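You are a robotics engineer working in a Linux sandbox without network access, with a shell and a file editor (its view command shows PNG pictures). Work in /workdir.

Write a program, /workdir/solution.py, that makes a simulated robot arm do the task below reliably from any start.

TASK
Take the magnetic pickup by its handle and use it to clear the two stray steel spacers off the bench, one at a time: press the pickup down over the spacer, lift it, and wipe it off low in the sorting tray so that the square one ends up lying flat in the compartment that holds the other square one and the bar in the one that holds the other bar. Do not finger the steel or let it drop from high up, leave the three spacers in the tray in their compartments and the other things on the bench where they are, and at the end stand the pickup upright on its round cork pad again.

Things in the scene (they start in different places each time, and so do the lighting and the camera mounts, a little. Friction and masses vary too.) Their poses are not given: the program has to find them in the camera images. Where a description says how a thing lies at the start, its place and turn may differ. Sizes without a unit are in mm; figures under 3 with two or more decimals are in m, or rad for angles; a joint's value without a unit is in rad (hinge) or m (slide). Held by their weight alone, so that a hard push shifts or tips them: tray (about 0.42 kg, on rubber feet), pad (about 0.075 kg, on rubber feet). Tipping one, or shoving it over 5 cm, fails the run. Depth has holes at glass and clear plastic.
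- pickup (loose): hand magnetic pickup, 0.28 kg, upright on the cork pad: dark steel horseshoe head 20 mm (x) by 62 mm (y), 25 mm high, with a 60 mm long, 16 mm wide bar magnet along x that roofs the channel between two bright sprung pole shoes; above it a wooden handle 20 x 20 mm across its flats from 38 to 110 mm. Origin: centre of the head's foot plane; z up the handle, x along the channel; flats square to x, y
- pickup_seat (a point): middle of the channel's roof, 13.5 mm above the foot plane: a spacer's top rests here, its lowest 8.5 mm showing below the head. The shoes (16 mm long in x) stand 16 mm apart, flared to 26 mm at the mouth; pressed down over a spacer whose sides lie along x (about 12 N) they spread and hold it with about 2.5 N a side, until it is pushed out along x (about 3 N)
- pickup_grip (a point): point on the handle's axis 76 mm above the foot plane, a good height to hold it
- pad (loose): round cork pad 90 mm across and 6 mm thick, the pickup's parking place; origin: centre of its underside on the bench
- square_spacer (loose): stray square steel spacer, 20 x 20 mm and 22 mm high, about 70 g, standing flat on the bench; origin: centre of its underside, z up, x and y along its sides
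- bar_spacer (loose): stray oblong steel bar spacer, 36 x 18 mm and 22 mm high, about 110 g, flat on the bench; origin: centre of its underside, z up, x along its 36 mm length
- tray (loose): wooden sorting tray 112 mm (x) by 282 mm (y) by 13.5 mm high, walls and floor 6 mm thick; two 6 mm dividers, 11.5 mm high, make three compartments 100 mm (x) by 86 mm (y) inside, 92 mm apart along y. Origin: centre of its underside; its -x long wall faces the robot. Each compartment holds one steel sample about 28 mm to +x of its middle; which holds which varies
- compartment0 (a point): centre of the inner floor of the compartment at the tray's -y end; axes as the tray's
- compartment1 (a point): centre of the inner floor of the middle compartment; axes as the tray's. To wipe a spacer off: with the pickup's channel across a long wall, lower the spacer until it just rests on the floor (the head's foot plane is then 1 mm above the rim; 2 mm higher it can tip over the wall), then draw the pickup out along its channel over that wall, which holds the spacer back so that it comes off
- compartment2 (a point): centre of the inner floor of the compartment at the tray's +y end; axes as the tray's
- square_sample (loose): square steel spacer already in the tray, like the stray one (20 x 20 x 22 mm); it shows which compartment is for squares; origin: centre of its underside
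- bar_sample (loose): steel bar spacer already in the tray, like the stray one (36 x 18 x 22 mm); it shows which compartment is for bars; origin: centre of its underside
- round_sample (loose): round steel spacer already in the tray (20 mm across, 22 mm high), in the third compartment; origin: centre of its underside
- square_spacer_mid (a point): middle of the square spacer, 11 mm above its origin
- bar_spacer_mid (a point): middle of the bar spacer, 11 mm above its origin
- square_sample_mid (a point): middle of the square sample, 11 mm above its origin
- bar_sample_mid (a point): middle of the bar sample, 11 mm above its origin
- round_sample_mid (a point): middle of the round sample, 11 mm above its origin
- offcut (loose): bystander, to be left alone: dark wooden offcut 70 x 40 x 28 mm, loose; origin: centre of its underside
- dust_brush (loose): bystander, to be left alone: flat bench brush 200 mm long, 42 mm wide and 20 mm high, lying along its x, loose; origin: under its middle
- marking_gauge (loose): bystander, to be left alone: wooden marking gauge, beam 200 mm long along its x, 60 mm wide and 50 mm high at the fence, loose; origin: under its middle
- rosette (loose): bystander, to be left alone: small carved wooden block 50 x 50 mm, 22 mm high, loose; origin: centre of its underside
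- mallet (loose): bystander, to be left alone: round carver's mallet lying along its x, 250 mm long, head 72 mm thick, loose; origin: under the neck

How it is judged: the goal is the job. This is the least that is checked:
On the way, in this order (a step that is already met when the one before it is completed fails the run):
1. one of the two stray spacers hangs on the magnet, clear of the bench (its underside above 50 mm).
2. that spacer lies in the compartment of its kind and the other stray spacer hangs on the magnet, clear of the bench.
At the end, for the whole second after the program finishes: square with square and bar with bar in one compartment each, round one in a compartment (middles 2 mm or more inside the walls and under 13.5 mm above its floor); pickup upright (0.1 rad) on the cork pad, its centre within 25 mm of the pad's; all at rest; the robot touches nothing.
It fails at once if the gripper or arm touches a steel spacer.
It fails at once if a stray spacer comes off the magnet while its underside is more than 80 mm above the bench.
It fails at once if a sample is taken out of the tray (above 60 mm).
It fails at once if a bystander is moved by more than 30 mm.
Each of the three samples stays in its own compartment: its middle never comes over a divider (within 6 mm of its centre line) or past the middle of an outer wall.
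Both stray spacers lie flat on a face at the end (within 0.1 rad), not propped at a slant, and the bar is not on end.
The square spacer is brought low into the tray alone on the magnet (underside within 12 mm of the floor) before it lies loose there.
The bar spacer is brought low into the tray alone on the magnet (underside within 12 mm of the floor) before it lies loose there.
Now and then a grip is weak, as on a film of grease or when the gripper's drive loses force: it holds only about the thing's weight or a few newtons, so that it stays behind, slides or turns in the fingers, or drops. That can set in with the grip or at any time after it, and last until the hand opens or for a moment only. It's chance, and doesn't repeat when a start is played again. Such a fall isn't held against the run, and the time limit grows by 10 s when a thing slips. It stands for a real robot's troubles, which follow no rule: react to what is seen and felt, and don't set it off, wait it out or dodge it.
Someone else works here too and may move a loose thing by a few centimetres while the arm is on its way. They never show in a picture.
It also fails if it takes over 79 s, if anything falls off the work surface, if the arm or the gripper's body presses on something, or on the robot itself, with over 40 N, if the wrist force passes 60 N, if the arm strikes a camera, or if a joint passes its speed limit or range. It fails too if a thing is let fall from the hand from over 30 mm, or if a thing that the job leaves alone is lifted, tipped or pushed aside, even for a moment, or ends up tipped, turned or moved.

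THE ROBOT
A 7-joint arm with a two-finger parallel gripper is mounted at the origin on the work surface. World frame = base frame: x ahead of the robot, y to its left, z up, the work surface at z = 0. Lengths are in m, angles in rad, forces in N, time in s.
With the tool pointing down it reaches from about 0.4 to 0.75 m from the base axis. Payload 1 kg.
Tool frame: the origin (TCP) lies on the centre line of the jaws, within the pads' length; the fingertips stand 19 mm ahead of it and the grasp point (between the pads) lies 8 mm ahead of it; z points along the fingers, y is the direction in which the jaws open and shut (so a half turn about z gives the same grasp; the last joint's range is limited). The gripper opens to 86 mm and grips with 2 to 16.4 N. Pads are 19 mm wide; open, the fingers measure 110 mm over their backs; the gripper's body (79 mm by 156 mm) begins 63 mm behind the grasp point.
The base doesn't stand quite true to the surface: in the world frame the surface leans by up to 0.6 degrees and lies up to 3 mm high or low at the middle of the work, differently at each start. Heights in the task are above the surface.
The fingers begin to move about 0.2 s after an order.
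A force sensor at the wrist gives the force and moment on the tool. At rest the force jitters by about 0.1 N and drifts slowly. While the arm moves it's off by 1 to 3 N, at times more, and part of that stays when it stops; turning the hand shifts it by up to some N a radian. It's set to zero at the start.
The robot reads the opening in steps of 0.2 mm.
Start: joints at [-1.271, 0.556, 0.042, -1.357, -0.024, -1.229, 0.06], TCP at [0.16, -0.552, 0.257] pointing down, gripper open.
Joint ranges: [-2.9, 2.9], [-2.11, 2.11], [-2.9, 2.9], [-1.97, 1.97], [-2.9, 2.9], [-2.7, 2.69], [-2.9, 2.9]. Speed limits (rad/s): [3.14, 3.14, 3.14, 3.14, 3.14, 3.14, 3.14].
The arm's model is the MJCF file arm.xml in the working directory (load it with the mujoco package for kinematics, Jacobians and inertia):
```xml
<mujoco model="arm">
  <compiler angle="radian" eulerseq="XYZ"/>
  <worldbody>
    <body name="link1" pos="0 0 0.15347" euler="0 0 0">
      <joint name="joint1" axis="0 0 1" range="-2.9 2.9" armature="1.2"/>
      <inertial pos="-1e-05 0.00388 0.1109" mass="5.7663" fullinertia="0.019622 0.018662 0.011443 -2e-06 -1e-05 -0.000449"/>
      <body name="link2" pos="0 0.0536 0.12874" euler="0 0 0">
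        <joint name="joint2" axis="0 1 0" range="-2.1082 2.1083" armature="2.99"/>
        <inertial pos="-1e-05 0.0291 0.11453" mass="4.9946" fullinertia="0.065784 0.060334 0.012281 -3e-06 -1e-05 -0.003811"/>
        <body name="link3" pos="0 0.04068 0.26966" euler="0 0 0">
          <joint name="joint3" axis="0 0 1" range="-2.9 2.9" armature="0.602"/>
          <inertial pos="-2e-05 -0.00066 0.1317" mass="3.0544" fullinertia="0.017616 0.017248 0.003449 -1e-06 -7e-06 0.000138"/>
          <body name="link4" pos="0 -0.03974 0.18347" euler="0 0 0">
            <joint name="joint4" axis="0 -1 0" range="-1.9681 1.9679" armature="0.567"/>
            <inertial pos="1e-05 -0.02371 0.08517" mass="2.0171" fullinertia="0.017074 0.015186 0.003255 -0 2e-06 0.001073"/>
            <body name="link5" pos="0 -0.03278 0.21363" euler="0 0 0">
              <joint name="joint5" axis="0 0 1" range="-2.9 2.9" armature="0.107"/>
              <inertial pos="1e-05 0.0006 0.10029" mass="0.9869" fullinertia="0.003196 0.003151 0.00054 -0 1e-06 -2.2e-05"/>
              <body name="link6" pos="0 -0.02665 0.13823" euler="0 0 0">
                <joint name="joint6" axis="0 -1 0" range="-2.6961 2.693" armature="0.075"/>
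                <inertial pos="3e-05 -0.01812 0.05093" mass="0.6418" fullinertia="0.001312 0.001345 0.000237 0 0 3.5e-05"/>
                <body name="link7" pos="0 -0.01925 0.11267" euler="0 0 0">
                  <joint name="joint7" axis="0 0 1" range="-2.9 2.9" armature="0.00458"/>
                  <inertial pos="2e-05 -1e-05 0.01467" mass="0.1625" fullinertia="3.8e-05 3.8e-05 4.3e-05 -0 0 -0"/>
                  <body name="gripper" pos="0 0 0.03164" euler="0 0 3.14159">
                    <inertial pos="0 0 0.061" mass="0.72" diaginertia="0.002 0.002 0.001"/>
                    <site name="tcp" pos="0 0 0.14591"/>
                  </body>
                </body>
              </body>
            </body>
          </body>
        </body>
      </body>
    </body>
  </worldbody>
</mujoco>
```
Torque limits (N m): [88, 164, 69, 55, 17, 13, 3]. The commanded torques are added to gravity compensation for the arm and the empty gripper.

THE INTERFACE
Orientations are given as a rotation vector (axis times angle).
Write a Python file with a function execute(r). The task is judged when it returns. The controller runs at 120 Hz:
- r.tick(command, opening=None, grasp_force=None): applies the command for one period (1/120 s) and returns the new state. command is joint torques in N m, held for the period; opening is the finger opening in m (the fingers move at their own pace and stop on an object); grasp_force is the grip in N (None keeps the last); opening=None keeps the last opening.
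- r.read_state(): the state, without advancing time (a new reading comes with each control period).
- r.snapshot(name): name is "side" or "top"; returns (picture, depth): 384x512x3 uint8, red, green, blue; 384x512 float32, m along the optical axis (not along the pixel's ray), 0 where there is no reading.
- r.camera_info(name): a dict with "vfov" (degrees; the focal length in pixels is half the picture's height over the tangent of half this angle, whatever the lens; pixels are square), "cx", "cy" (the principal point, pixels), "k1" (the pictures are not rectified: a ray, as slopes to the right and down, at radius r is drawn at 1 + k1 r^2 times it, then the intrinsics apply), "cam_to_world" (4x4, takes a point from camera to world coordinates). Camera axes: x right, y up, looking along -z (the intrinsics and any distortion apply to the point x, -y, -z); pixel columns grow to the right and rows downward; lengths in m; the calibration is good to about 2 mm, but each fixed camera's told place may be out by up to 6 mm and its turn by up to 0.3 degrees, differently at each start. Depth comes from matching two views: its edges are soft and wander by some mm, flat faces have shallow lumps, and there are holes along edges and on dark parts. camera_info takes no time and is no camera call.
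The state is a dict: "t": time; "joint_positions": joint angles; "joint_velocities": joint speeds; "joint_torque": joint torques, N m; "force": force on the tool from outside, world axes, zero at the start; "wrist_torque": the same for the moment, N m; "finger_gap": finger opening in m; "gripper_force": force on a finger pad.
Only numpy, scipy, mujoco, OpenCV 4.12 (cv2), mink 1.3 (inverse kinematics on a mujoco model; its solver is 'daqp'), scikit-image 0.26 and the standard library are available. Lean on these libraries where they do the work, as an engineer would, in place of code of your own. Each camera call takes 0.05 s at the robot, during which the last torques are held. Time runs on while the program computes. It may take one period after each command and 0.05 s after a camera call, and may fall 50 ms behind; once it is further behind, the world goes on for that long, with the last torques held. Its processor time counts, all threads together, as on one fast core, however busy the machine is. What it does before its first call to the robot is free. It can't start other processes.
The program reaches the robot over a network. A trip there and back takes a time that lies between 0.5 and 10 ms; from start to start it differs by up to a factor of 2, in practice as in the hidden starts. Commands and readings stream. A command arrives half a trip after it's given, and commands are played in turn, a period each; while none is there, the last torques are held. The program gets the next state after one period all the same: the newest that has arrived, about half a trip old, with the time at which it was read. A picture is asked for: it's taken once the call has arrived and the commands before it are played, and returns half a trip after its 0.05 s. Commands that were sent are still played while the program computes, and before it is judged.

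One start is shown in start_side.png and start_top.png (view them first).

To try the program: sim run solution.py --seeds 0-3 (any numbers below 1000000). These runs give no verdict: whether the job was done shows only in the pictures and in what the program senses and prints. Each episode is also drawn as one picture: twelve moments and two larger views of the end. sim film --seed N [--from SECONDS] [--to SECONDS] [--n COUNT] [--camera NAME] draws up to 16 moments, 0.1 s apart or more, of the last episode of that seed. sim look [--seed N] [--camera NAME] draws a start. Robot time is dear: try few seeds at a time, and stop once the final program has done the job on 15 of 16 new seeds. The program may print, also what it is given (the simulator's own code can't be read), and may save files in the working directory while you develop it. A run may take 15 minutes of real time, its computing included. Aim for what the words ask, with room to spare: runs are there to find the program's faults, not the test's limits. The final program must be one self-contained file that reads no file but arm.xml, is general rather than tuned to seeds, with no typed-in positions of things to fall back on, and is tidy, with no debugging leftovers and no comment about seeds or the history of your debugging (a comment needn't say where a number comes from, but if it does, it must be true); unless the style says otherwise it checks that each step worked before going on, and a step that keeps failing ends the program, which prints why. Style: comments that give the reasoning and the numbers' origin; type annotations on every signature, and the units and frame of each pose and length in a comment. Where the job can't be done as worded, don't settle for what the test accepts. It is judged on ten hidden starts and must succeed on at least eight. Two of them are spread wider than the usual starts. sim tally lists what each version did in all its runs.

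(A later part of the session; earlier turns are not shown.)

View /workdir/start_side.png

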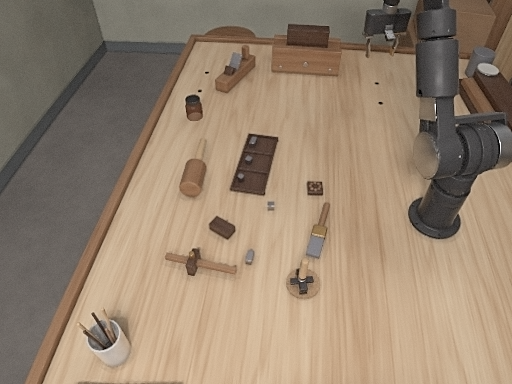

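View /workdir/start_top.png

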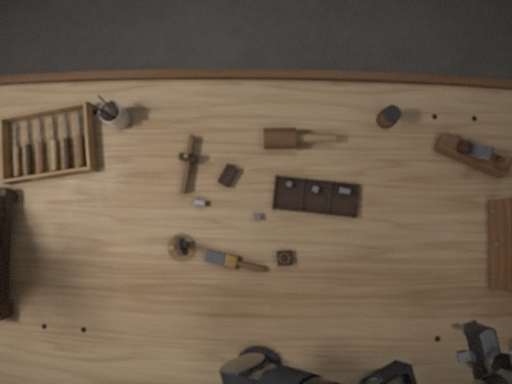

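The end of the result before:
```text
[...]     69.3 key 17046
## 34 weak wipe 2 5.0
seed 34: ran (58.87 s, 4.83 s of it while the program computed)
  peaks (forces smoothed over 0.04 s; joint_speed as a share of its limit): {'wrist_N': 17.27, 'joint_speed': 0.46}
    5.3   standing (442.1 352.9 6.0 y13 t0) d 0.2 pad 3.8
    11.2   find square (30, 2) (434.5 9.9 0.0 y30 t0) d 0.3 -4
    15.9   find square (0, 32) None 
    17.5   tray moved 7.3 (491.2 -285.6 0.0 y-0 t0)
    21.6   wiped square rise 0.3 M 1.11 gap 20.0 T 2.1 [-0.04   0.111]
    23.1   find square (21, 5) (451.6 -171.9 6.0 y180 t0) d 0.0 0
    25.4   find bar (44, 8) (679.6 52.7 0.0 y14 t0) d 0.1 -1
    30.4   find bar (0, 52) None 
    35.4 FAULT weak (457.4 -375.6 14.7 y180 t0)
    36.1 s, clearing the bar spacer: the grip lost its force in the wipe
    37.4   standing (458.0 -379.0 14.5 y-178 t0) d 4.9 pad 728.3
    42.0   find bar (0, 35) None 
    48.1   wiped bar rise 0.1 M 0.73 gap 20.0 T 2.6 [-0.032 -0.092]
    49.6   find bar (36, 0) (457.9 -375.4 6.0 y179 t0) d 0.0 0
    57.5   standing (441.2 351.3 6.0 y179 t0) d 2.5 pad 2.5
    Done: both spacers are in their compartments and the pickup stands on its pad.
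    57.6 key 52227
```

```bash
cd /workdir && python -m py_compile solution.py && wc -l solution.py && sed -n 1,520p solution.py
```

```bash
cd /workdir && sed -n 520,1000p solution.py
```

```bash
cd /workdir && sed -n 1000,1500p solution.py
```

```text
1475 solution.py
"""Clear two stray steel spacers into a sorting tray with a hand magnetic pickup.

The spacers are some 7 pixels wide and the pickup's mouth forgives about 3 mm, which is less than the
cameras' calibration error. So things are located by fitting renderings of their known shapes to the
pictures, the calibration is corrected by watching the pickup in the hand, and every height at which
something touches is found by force. Each target is looked at again just before it is used, in case it
has been moved, and each step is checked afterwards.

Units are m, rad, N and s. Poses are 4x4 matrices. The frames are
  robot: the arm's base frame;
  bench: nearly the same, but with the bench's surface at z = 0, as the side camera sees it;
  hand:  fixed to the gripper, where the pickup's own frame is when it is held as intended.
"""
from __future__ import annotations

import copy
import itertools
from collections import deque
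from contextlib import suppress
from dataclasses import dataclass
from typing import Any, Callable, Iterable, Sequence

import cv2
import mink
import mujoco
import numpy as np
from scipy import interpolate, ndimage, optimize
from scipy.spatial import cKDTree
from scipy.spatial.transform import Rotation

Array = np.ndarray
UP = np.array([0.0, 0.0, 1.0])


class GiveUp(Exception):
    """The job can't go on."""


class Retry(Exception):
    """A step didn't work, but can be tried again."""


class Slipped(Retry):
    """The pickup is still between the fingers, but the grip is weak or has shifted."""


class Lost(Retry):
    """The pickup is neither in the hand nor standing where it was thought to be."""


class Dropped(Lost):
    """The pickup left the fingers while the hand was at the robot-frame pose `hand`."""

    def __init__(self, hand: Array) -> None:
        super().__init__("the pickup left the fingers")
        self.hand = hand


# ---------------------------------------------------------------- geometry

def pose(position: Sequence[float] | Array, turn: float | Array = 0.0) -> Array:
    """Pose from a position (m) and a yaw or a rotation vector (rad)."""
    out = np.eye(4)
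    out[:3, :3] = cv2.Rodrigues(UP * turn if np.isscalar(turn) else np.asarray(turn, float))[0]
    out[:3, 3] = position
    return out


def apply(frame: Array, points: Sequence[Any] | Array) -> Array:
    """Points (..., 3) given in `frame`, expressed in that frame's parent (m)."""
    return np.asarray(points) @ frame[:3, :3].T + frame[:3, 3]


def at_height(frame: Array, height: float) -> Array:
    """A pose moved straight up or down to a height (m)."""
    return pose(UP * (height - frame[2, 3])) @ frame


def yaw_of(frame: Array) -> float:
    """Heading (rad) of a pose's x axis."""
    return float(np.arctan2(frame[1, 0], frame[0, 0]))


def tilt_of(frame: Array) -> Array:
    """The level rotation vector (rad) that takes the vertical to a pose's z axis."""
    axis = np.cross(UP, frame[:3, 2])
    return axis * np.arccos(np.clip(frame[2, 2], -1, 1)) / max(np.linalg.norm(axis), 1e-9)


def wrap(angle: float, period: float) -> float:
    """The equivalent of an angle within half a period of zero (rad)."""
    return (angle + period / 2) % period - period / 2


def apart(points: Array, place: Array) -> Array:
    """Level distance (m) of points (..., 3) from a place in the same frame."""
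    return np.linalg.norm(points[..., :2] - place[:2], axis=-1)


@dataclass(frozen=True)
class Prism:
    """Upright convex part of a thing: the overlap of slabs about a centre (m, in the thing's frame)."""
    centre: Array
    normals: Array
    halves: Array

    def corners(self) -> Array:
        """Corners (8, 3) of the box around the part (m, in the thing's frame)."""
        extent = [self.halves[np.abs(self.normals[:, axis]).argmax()] for axis in range(3)]
        return self.centre + np.array(list(itertools.product((-1, 1), repeat=3))) * extent

    def distance(self, points: Array) -> Array:
        """How far (m) points (n, 3) in the thing's frame lie outside the part; negative inside."""
        return (np.abs((points - self.centre) @ self.normals.T) - self.halves).max(-1)


def box(size_x: float, size_y: float, low: float, high: float, x: float = 0.0, y: float = 0.0) -> Prism:
    """Box between two heights, centred on (x, y); all in m."""
    return Prism(np.array([x, y, (low + high) / 2]), np.eye(3), np.array([size_x, size_y, high - low]) / 2)


def rod(across: float, low: float, high: float, sides: int) -> Prism:
    """Regular prism, `across` its flats, between two heights; all in m."""
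    turns = np.arange(sides // 2) * 2 * np.pi / sides
    normals = np.vstack([np.c_[np.cos(turns), np.sin(turns), 0 * turns], UP])
    return Prism(np.array([0, 0, (low + high) / 2]), normals, np.r_[0 * turns + across, high - low] / 2)


def block(length: float, width: float) -> Prism:
    """A spacer (m), with 1 mm taken off its upright edges, which look rounded in the pictures."""
    plain = box(length, width, 0, SPACER_HEIGHT)
    diagonals = np.array([[1, 1, 0], [1, -1, 0]]) / np.sqrt(2)
    return Prism(plain.centre, np.vstack([plain.normals, diagonals]),
                 np.r_[plain.halves, np.abs(diagonals) @ plain.halves - 0.001])


# Sizes (m) from the task's description.
SPACER_HEIGHT = 0.022
LENGTH = {"square": 0.020, "bar": 0.036}  # along the channel
SEAT = 0.0135  # the channel's roof above the foot plane
HANGS = SPACER_HEIGHT - SEAT  # how much of a held spacer shows below the foot plane
HANDLE_TOP = 0.110
GRIP_HEIGHT = 0.076
PAD_TOP = 0.006
TRAY_FLOOR, TRAY_RIM = 0.006, 0.0135
PITCH = 0.092  # between compartments
COMPARTMENT = np.array([0.100, 0.086])  # inside, along the tray's x and y
# Yoke, legs and magnet; the sizes that the task doesn't give were measured in pictures.
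HEAD_PARTS = [box(0.020, 0.061, 0.016, 0.0255), box(0.020, 0.008, 0, 0.016, y=0.0265),
              box(0.020, 0.008, 0, 0.016, y=-0.0265), box(0.059, 0.016, SEAT, 0.0215)]
SHAPES = {
    "square": [block(0.020, 0.020)],
    "bar": [block(0.036, 0.018)],
    "round": [rod(0.020, 0, SPACER_HEIGHT, 12)],
    "pad": [rod(0.090, 0, PAD_TOP, 20)],
    "tray": [box(0.112, 0.282, 0, TRAY_RIM)],
    "pickup": [*HEAD_PARTS, rod(0.020, 0.0255, 0.040, 8), rod(0.020, 0.040, HANDLE_TOP, 8)],
}
Placed = tuple[Sequence[Prism], Array]  # a shape and its pose in the bench frame


def with_load(kind: str | None) -> list[Prism]:
    """The pickup's shape, with a spacer of this kind on the magnet."""
    return SHAPES["pickup"] + [Prism(part.centre - UP * HANGS, part.normals, part.halves)
                               for part in SHAPES.get(kind, [])]


def trace(things: Iterable[Placed], origins: Array, rays: Array) -> tuple[Array, Array, int]:
    """Cast bench-frame rays (3, n or 1) from origins (3, 1 or n).

    Returns each ray's length to its first hit, the face it hits (0 for none), and the number of faces.
    """
    nearest = np.full(max(rays.shape[1], origins.shape[1]), np.inf, np.float32)
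    face = np.zeros(len(nearest), np.intp)
    count = 1
    for shape, frame in things:
        for part in shape:
            normals = (part.normals @ frame[:3, :3].T).astype(np.float32)
            slope = 1 / (normals @ rays + 1e-9)
            middle = normals @ (apply(frame, part.centre).astype(np.float32)[:, None] - origins) * slope
            half = np.abs(slope) * part.halves[:, None].astype(np.float32)
            entries = middle - half
            entry = entries.max(0)
            hit = np.flatnonzero((entry < (middle + half).min(0)) & (entry < nearest))
            nearest[hit] = entry[hit]
            face[hit] = count + entries[:, hit].argmax(0)
            count += len(normals)
    return nearest, face, count


def clearance(boxes: Iterable[Prism], frame: Array, points: Array) -> float:
    """Sideways room (m) between boxes at an upright pose and those points (n, 3) that reach up to them."""
    local = apply(np.linalg.inv(frame), points)
    room = 0.1
    for part in boxes:
        high = local[local[:, 2] > part.centre[2] - part.halves[2] - 0.004]  # twice the depth noise
        room = (np.abs(high - part.centre) - part.halves)[:, :2].max(1).min(initial=room)
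    return float(room)


# ---------------------------------------------------------------- cameras

WORK_MIDDLE = np.array([0.55, 0.0, 0.0])  # m, the middle of the arm's reach; small turns are taken about it
MOVED_AT_MOST = 0.08  # m, ample for "a few centimetres"


def in_work_area(points: Array) -> Array:
    """Which points (..., 3; m, bench frame) lie within a generous margin of the arm's reach."""
    reach = np.hypot(points[..., 0], points[..., 1])
    return (reach > 0.28) & (reach < 0.88) & (points[..., 0] > 0.2) & (np.abs(points[..., 1]) < 0.62)


class Camera:
    """A fixed camera: its lens, its blur (pixels) and its pose `frame` (camera to bench, once levelled)."""

    def __init__(self, name: str, info: dict[str, Any], blur: float) -> None:
        self.name, self.blur = name, blur
        self.frame = np.array(info["cam_to_world"], float)
        focal = 192 / np.tan(np.radians(info["vfov"]) / 2)
        self.matrix = np.array([[focal, 0, info["cx"]], [0, focal, info["cy"]], [0, 0, 1]])
        self.distortion = np.array([info["k1"], 0, 0, 0])
        self.pixel_rays = self.unproject(np.dstack(np.meshgrid(np.arange(512.0), np.arange(384.0))))

    def unproject(self, pixels: Array) -> Array:
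        """Camera-frame rays (..., 3), of unit depth, through pixels (..., 2)."""
        slopes = cv2.undistortPoints(pixels.reshape(-1, 1, 2), self.matrix, self.distortion)[:, 0]
        return np.c_[slopes * [1, -1], -np.ones(len(slopes))].reshape(*pixels.shape[:-1], 3)

    def project(self, points: Array) -> Array:
        """Pixels (n, 2) of bench-frame points (..., 3; m)."""
        local = apply(np.linalg.inv(self.frame), points).reshape(-1, 3) * [1, -1, -1]
        slopes = local[:, :2] / local[:, 2:]
        slopes *= 1 + self.distortion[0] * (slopes ** 2).sum(1, keepdims=True)
        return slopes * self.matrix[0, 0] + self.matrix[:2, 2]

    def window(self, thing: Placed, margin: int) -> tuple[slice, slice]:
        """The rows and columns that hold a thing and `margin` pixels more."""
        pixels = self.project(apply(thing[1], [part.corners() for part in thing[0]]))
        left, top = np.clip(pixels.min(0).astype(int) - margin, 0, [500, 372])
        right, bottom = np.clip(pixels.max(0).astype(int) + margin + 2, 12, [512, 384])
        return np.s_[top:bottom, left:right]

    def render(self, thing: Placed) -> tuple[tuple[slice, slice], Array]:
        """A thing's window, and its depth (m) there; infinite where it isn't."""
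        window = self.window(thing, 2)
        rays = self.pixel_rays[window] @ self.frame[:3, :3].T
        return window, trace([thing], self.frame[:3, 3:], rays.reshape(-1, 3).T)[0].reshape(rays.shape[:2])


class View:
    """Several pictures of a still scene from one camera, averaged to quiet the noise."""

    def __init__(self, camera: Camera, shots: Sequence[tuple[Array, Array]]) -> None:
        self.camera = camera
        colour = sum(picture.astype(np.float32) for picture, _ in shots) / len(shots)
        self.brightness = cv2.cvtColor(colour, cv2.COLOR_RGB2GRAY)
        self.warmth = colour[..., 0] - colour[..., 2]  # wood is red, steel is grey
        readings = sum((depth > 0).astype(np.float32) for _, depth in shots)
        self.valid = readings > 0
        self.depth = sum(depth for _, depth in shots) / np.maximum(readings, 1)

    def blank(self) -> View:
        """A copy without the depth readings."""
        other = copy.copy(self)
        other.brightness, other.warmth = self.brightness.copy(), self.warmth.copy()
        other.depth, other.valid = np.zeros_like(self.depth), np.zeros_like(self.valid)
        return other

    def copy_from(self, other: View, where: Array) -> None:
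        """Take over another view's pixels where a mask says so."""
        for name in ("brightness", "warmth", "depth", "valid"):
            np.copyto(getattr(self, name), getattr(other, name), where=where)

    def points(self) -> Array:
        """Bench-frame point (m) seen by each pixel; where depth has a hole, the camera's own place."""
        return apply(self.camera.frame, self.camera.pixel_rays * cv2.medianBlur(self.depth, 3)[..., None])

    def levelling(self) -> Array:
        """The small rigid motion that takes the bench, as this camera sees it, to the plane z = 0."""
        points = self.points()[::3, ::3]
        points = points[in_work_area(points)] - WORK_MIDDLE
        terms = np.c_[points[:, :2], np.ones(len(points))]
        plane = np.zeros(3)
        for band in (0.025, 0.010, 0.005, 0.004, 0.004):  # m; narrows until only bare bench is left
            near = np.abs(points[:, 2] - terms @ plane) < band
            plane = np.linalg.lstsq(terms[near], points[near, 2], rcond=None)[0]
        return pose(WORK_MIDDLE, np.array([-plane[1], plane[0], 0])) @ pose(-WORK_MIDDLE - UP * plane[2])

    def shadow_direction(self) -> Array:
        """Where shadows fall (bench x, y per unit of height): the shift that puts things on dark bench."""
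        points = self.points()
        casters = points[in_work_area(points) & (points[..., 2] > 0.018) & (points[..., 2] < 0.12)][::4]
        usual = cv2.medianBlur(self.brightness.astype(np.uint8), 31)
        darkness = np.clip(1 - self.brightness / np.maximum(usual, 1), 0, 0.3)
        darkness[ndimage.binary_dilation(points[..., 2] > 0.005)] = 0

        def score(shift: Array) -> float:
            pixels = self.camera.project(np.c_[casters[:, :2] + casters[:, 2:] * shift, 0 * casters[:, 2]])
            return float(ndimage.map_coordinates(darkness, pixels.T[::-1], order=0).sum())
        steps = np.linspace(-1.0, 1.0, 15)
        # The winner is about 1.4 times as long as the shadows that fits to single things find.
        return 0.7 * max((np.array(shift) for shift in itertools.product(steps, steps)), key=score)

    def evidence(self, thing: Placed) -> tuple[int, int]:
        """How many pixels show a thing where it is said to be, and how many see through it."""
        window, depth = self.camera.render(thing)
        inner = ndimage.binary_erosion(np.isfinite(depth)) & self.valid[window]  # depth edges are soft
        height = apply(self.camera.frame, self.camera.pixel_rays[window][inner] * depth[inner, None])[:, 2]
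        error = (self.depth[window] - depth)[inner][height > 0.015]  # lower parts look like the bench
        return int((np.abs(error) <= 0.009).sum()), int((error > 0.009).sum())

    def shows(self, thing: Placed) -> bool:
        """Whether a thing is clearly to be seen where it is said to be."""
        shown, through = self.evidence(thing)
        return shown > max(6, 1.5 * through)


class Patch:
    """The part of a view around a thing, to be compared with renderings of that thing.

    A rendering says only which face covers how much of each pixel. The shade of every face, of the
    shadow and of the background follows by linear regression, so no lighting model is needed.
    """

    def __init__(self, view: View, extent: Placed, margin: int, others: Sequence[Placed] = (),
                 ground: float = 0.0, backdrop: View | None = None, hiders: Sequence[Placed] = (),
                 depth_noise: float = 0.004) -> None:
        """Cut out `extent` and `margin` pixels more.

        Pixels that are nearer than `extent`, `others` and the background, or that `hiders` cover, are
        left out. The background is flat at height `ground` (m), or else is what `backdrop` shows.
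        `depth_noise` (m) sets how much depth counts; its outlines wander, while those of colour don't.
        """
        camera = self.camera = view.camera
        window = camera.window(extent, margin)
        centres = np.dstack(np.mgrid[window][::-1]).astype(float)
        self.size, self.depth_noise = centres.shape[:2], depth_noise
        # Rays per pixel, on a skew lattice so that no edge lines up with them; fewer in large patches.
        self.count, skew = (13, 5) if centres[..., 0].size < 900 else (5, 2)
        index = np.arange(self.count)
        offsets = (np.c_[index, index * skew % self.count] + 0.5) / self.count - 0.5
        rays = camera.unproject(centres[:, :, None] + offsets).reshape(-1, 3)
        self.rays = (camera.frame[:3, :3] @ rays.T).astype(np.float32)
        self.pixel = np.repeat(np.arange(centres[..., 0].size), self.count)
        self.origin = camera.frame[:3, 3:].astype(np.float32)
        self.ground_depth = (np.float32(ground) - self.origin[2]) / self.rays[2]
        self.ground_points = self.origin + self.rays * self.ground_depth
        self.brightness, self.warmth = view.brightness[window].ravel(), view.warmth[window].ravel()
        self.depth, self.valid = view.depth[window].ravel(), view.valid[window].ravel()
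        self.textures = (centres - centres.mean((0, 1))).reshape(-1, 2) / 20
        if backdrop is not None:
            known = np.repeat(backdrop.valid[window].ravel(), self.count)
            self.ground_depth[known] = np.repeat(backdrop.depth[window].ravel(), self.count)[known]
            self.textures = np.c_[self.textures, backdrop.brightness[window].ravel() / 100,
                                  backdrop.warmth[window].ravel() / 50]
        expected = np.minimum(trace([extent, *others], self.origin, self.rays)[0], self.ground_depth)
        expected = ndimage.minimum_filter(expected.reshape(*self.size, -1).min(2), 7)
        foreign = ndimage.binary_opening(view.valid[window] & (view.depth[window] < expected - 0.009))
        foreign |= trace(hiders, self.origin, self.rays)[1].reshape(*self.size, -1).any(2)
        self.use = ~ndimage.binary_dilation(foreign, iterations=2).ravel()
        if (self.use & self.valid).sum() < 30:
            raise Retry("the camera's view is blocked")

    def blur(self, layers: Array, sigma: float) -> Array:
        """Blur layers (pixels, n) as the camera does; sigma in pixels."""
        return cv2.GaussianBlur(layers.reshape(*self.size, -1), (0, 0), sigma).reshape(len(layers), -1)

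    def misfit(self, thing: Placed, shadow: Array | None = None, under: Sequence[Placed] = (),
               plain: bool = False) -> Array:
        """Residuals, in units of their usual size, between the patch and a thing placed so.

        `under` are flat things beneath it, which have a shade of their own. A `plain` thing has only one.
        """
        depth, face, count = trace([thing], self.origin, self.rays)
        missed = face == 0
        if plain:
            face[~missed] = 1
        face[missed & (trace(under, self.origin, self.rays)[1] > 0)] = count
        if shadow is not None:
            to_light = np.array([[-shadow[0]], [-shadow[1]], [1]], np.float32)
            face[missed & (trace([thing], self.ground_points, to_light)[1] > 0)] = count + 1
        cover = np.bincount(self.pixel * (count + 2) + face, minlength=len(self.use) * (count + 2))
        cover = cover.reshape(-1, count + 2).astype(np.float32) / self.count
        background = cover[:, [0, -2, -1]].sum(1, keepdims=True)
        soft_shade = self.blur(1 - background + cover[:, -1:], 2.0) * background
        layers = np.hstack([cover[:, cover.any(0)], soft_shade, self.textures.astype(np.float32) * background])
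        residuals = []
        # In the pictures colour is more blurred than brightness, by a pixel or so.
        for seen, sigma in ((self.brightness, self.camera.blur), (self.warmth, np.hypot(self.camera.blur, 1.2))):
            terms = self.blur(layers, sigma)[self.use].astype(float)
            seen = seen[self.use] - seen.mean()
            shades = np.linalg.solve(terms.T @ terms + 0.02 * np.eye(terms.shape[1]), terms.T @ seen)
            residuals.append((terms @ shades - seen) / 5)  # wood grain makes about 5 grey levels
        depth = np.minimum(depth, self.ground_depth).reshape(-1, self.count).mean(1, keepdims=True)
        error = (self.blur(depth, 0.7)[:, 0] - self.depth)[self.use & self.valid]
        return np.concatenate([*residuals, error / self.depth_noise])


def fit(misfit: Callable[[Array], Array], start: Sequence[float] | Array, steps: Sequence[float],
        scales: Sequence[float] = (3, 1)) -> tuple[Array, float]:
    """Robust least squares: the best parameters and their cost. `steps` are a third of a pixel's worth.

    Renderings have sharp edges, so slopes are first taken over wide steps, which see further.
    """
    best, cost = np.array(start, float), np.inf
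    for scale in scales:
        def residual(x: Array, origin: Array = best, unit: Array = np.array(steps) * scale) -> Array:
            return misfit(origin + x * unit)

        def jacobian(x: Array) -> Array:
            return np.transpose([residual(x + d / 2) - residual(x - d / 2) for d in np.eye(len(x))])
        result = optimize.least_squares(residual, 0 * best, jacobian, loss="soft_l1", f_scale=1.5, x_scale=2.0,
                                        max_nfev=7, xtol=0.03, ftol=3e-4)
        best, cost = best + result.x * steps * scale, float(result.cost)
    return best, cost


# ---------------------------------------------------------------- finding things

@dataclass
class Blob:
    """A small raised spot: its middle, its length and the height of its top (m, bench frame)."""
    middle: Array
    length: float
    top: float
    warmth: float  # as a share of the bench's


def blobs(view: View, low: float, high: float) -> list[Blob]:
    """Spots no longer than 55 mm that rise above height `low` and end below `high` (m)."""
    points = view.points()
    area, height = in_work_area(points), points[..., 2]
    labels = ndimage.label(area & (height > low) & (height < high + 0.03))[0]
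    warmth = view.warmth / np.maximum(view.brightness, 1)
    warmth /= np.median(warmth[area & (np.abs(height) < 0.003)])
    found = []
    for number, window in enumerate(ndimage.find_objects(labels), 1):
        inside = labels[window] == number
        spot = points[window][inside]
        if len(spot) < 8 or spot[:, 2].max() > high:
            continue
        top = float(np.percentile(spot[:, 2], 85))
        crown = spot[spot[:, 2] > top - 0.012]  # lower down, soft edges smear a tall thing along the rays
        length = max(cv2.minAreaRect(crown[:, :2].astype(np.float32))[1])
        if length < 0.055:
            found.append(Blob(spot.mean(0), length, top, float(np.median(warmth[window][inside]))))
    return found


def steel_blobs(view: View) -> list[Blob]:
    """Spots as high as a spacer on the bench or in the tray, and greyer than the bench."""
    return [blob for blob in blobs(view, 0.0165, 0.036) if blob.warmth < 1.0]


def handle_blobs(view: View, near: Array) -> list[Blob]:
    """Spots like the top of the upright pickup's handle, those nearest a bench-frame point first."""
    found = [blob for blob in blobs(view, 0.09, 0.135) if blob.top > 0.1]
    return sorted(found, key=lambda blob: apart(blob.middle, near))


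def fit_spacer(view: View, kind: str, near: Array, shadow: Array, tray: Array | None = None) -> tuple[Array, float]:
    """Bench-frame pose of a spacer near a point, on the bench or in the tray (a pose), and the fit's cost."""
    ground, under = (0.0, []) if tray is None else (TRAY_FLOOR, [(SHAPES["tray"], tray)])
    patch = Patch(view, ([rod(0.040, 0, SPACER_HEIGHT, 8)], pose([*near[:2], ground])), 2,
                  ground=ground, depth_noise=0.008)

    def misfit(x: Array) -> Array:
        return patch.misfit((SHAPES[kind], pose([x[0], x[1], ground], x[2])), x[3:], under)
    steps = [0.001, 0.001, 0.08, 0.08, 0.08]  # x, y, yaw and the shadow, which a near lamp makes vary
    yaws = np.radians({"square": (0, 30, 60), "bar": (0, 45, 90, 135), "round": (0,)}[kind])
    x = min((fit(misfit, [*near[:2], yaw, *shadow], steps, (2,)) for yaw in yaws), key=lambda result: result[1])[0]
    x, cost = fit(misfit, x, steps, (1,))
    return pose([x[0], x[1], ground], x[2]), cost


def match_flat(view: View, kind: str, yaws: Iterable[float], near: Array | None = None) -> Array:
    """Bench-frame pose of the tray or the pad, to about 4 mm, by sliding its outline over a plan view."""
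    cell = 0.004  # m
    span = [(0.25, 0.85), (-0.62, 0.62)] if near is None else [(v - 0.24, v + 0.24) for v in near[:2]]
    grid = np.dstack(np.meshgrid(*(np.arange(*ends, cell) for ends in span), [0.007], indexing="ij"))
    pixels = view.camera.project(grid).T[::-1]
    height, brightness = (ndimage.map_coordinates(image, pixels, order=1, cval=1).reshape(grid.shape[:2])
                          for image in (view.points()[..., 2], view.brightness))
    # Cells vote from -1 (bench) to 1 (the thing); those under something taller abstain.
    if kind == "tray":  # dark wood, about half as bright as the bench
        votes = (0.68 - brightness / np.median(brightness[height < 0.003])) / 0.15
        votes = np.where(height < 0.017, np.minimum(votes, height / 0.002), 0)
    else:  # cork is close to the bench in colour, so only its height tells
        votes = np.where(height < 0.011, height / PAD_TOP * 2 - 1, 0)
    part = SHAPES[kind][0]
    outline = Prism(0 * UP, part.normals[:-1], part.halves[:-1])
    offsets = np.dstack(np.meshgrid(*[np.arange(-42, 43) * cell] * 2, 0, indexing="ij"))
    best, found = 0.2, None  # a fifth of the thing's area must be seen, net of votes against
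    for yaw in yaws:
        outside = outline.distance(offsets @ pose(UP, yaw)[:3, :3])
        kernel = np.where(outside < 0, 1.0, np.where(outside < 0.012, -1.0, 0.0))  # the thing, ringed by bench
        score = cv2.filter2D(votes.clip(-1, 1), -1, kernel, borderType=cv2.BORDER_CONSTANT) / (outside < 0).sum()
        if near is not None:
            score[apart(grid, near) > MOVED_AT_MOST] = -np.inf
        if score.max() > best:
            best, found = score.max(), pose([*grid.reshape(-1, 3)[score.argmax(), :2], 0], yaw)
    if found is None:
        raise Retry(f"the {kind} is not to be seen")
    return found


def find_tray(view: View, shadow: Array, last: Array | None = None) -> Array:
    """Bench-frame pose of the tray, looked for everywhere or around its last pose."""
    if last is None:
        rough = match_flat(view, "tray", np.radians(np.arange(-60, 61, 3)))
    else:
        rough = match_flat(view, "tray", yaw_of(last) + np.radians(np.arange(-30, 31, 3)), last[:3, 3])
    patch = Patch(view, (SHAPES["tray"], rough), 5, depth_noise=np.inf)  # a solid box is right in outline only
    x = fit(lambda x: patch.misfit((SHAPES["tray"], pose([x[0], x[1], 0], x[2])), shadow, plain=True),
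            [*rough[:2, 3], yaw_of(rough)], [0.001, 0.001, 0.01])[0]
    return pose([x[0], x[1], 0], x[2])


def fit_standing_pickup(view: View, start: Array, shadow: Array, pad: Array, turns: int) -> Array:
    """Bench-frame pose of the upright pickup, from a guess of the right height tried at `turns` yaws."""
```

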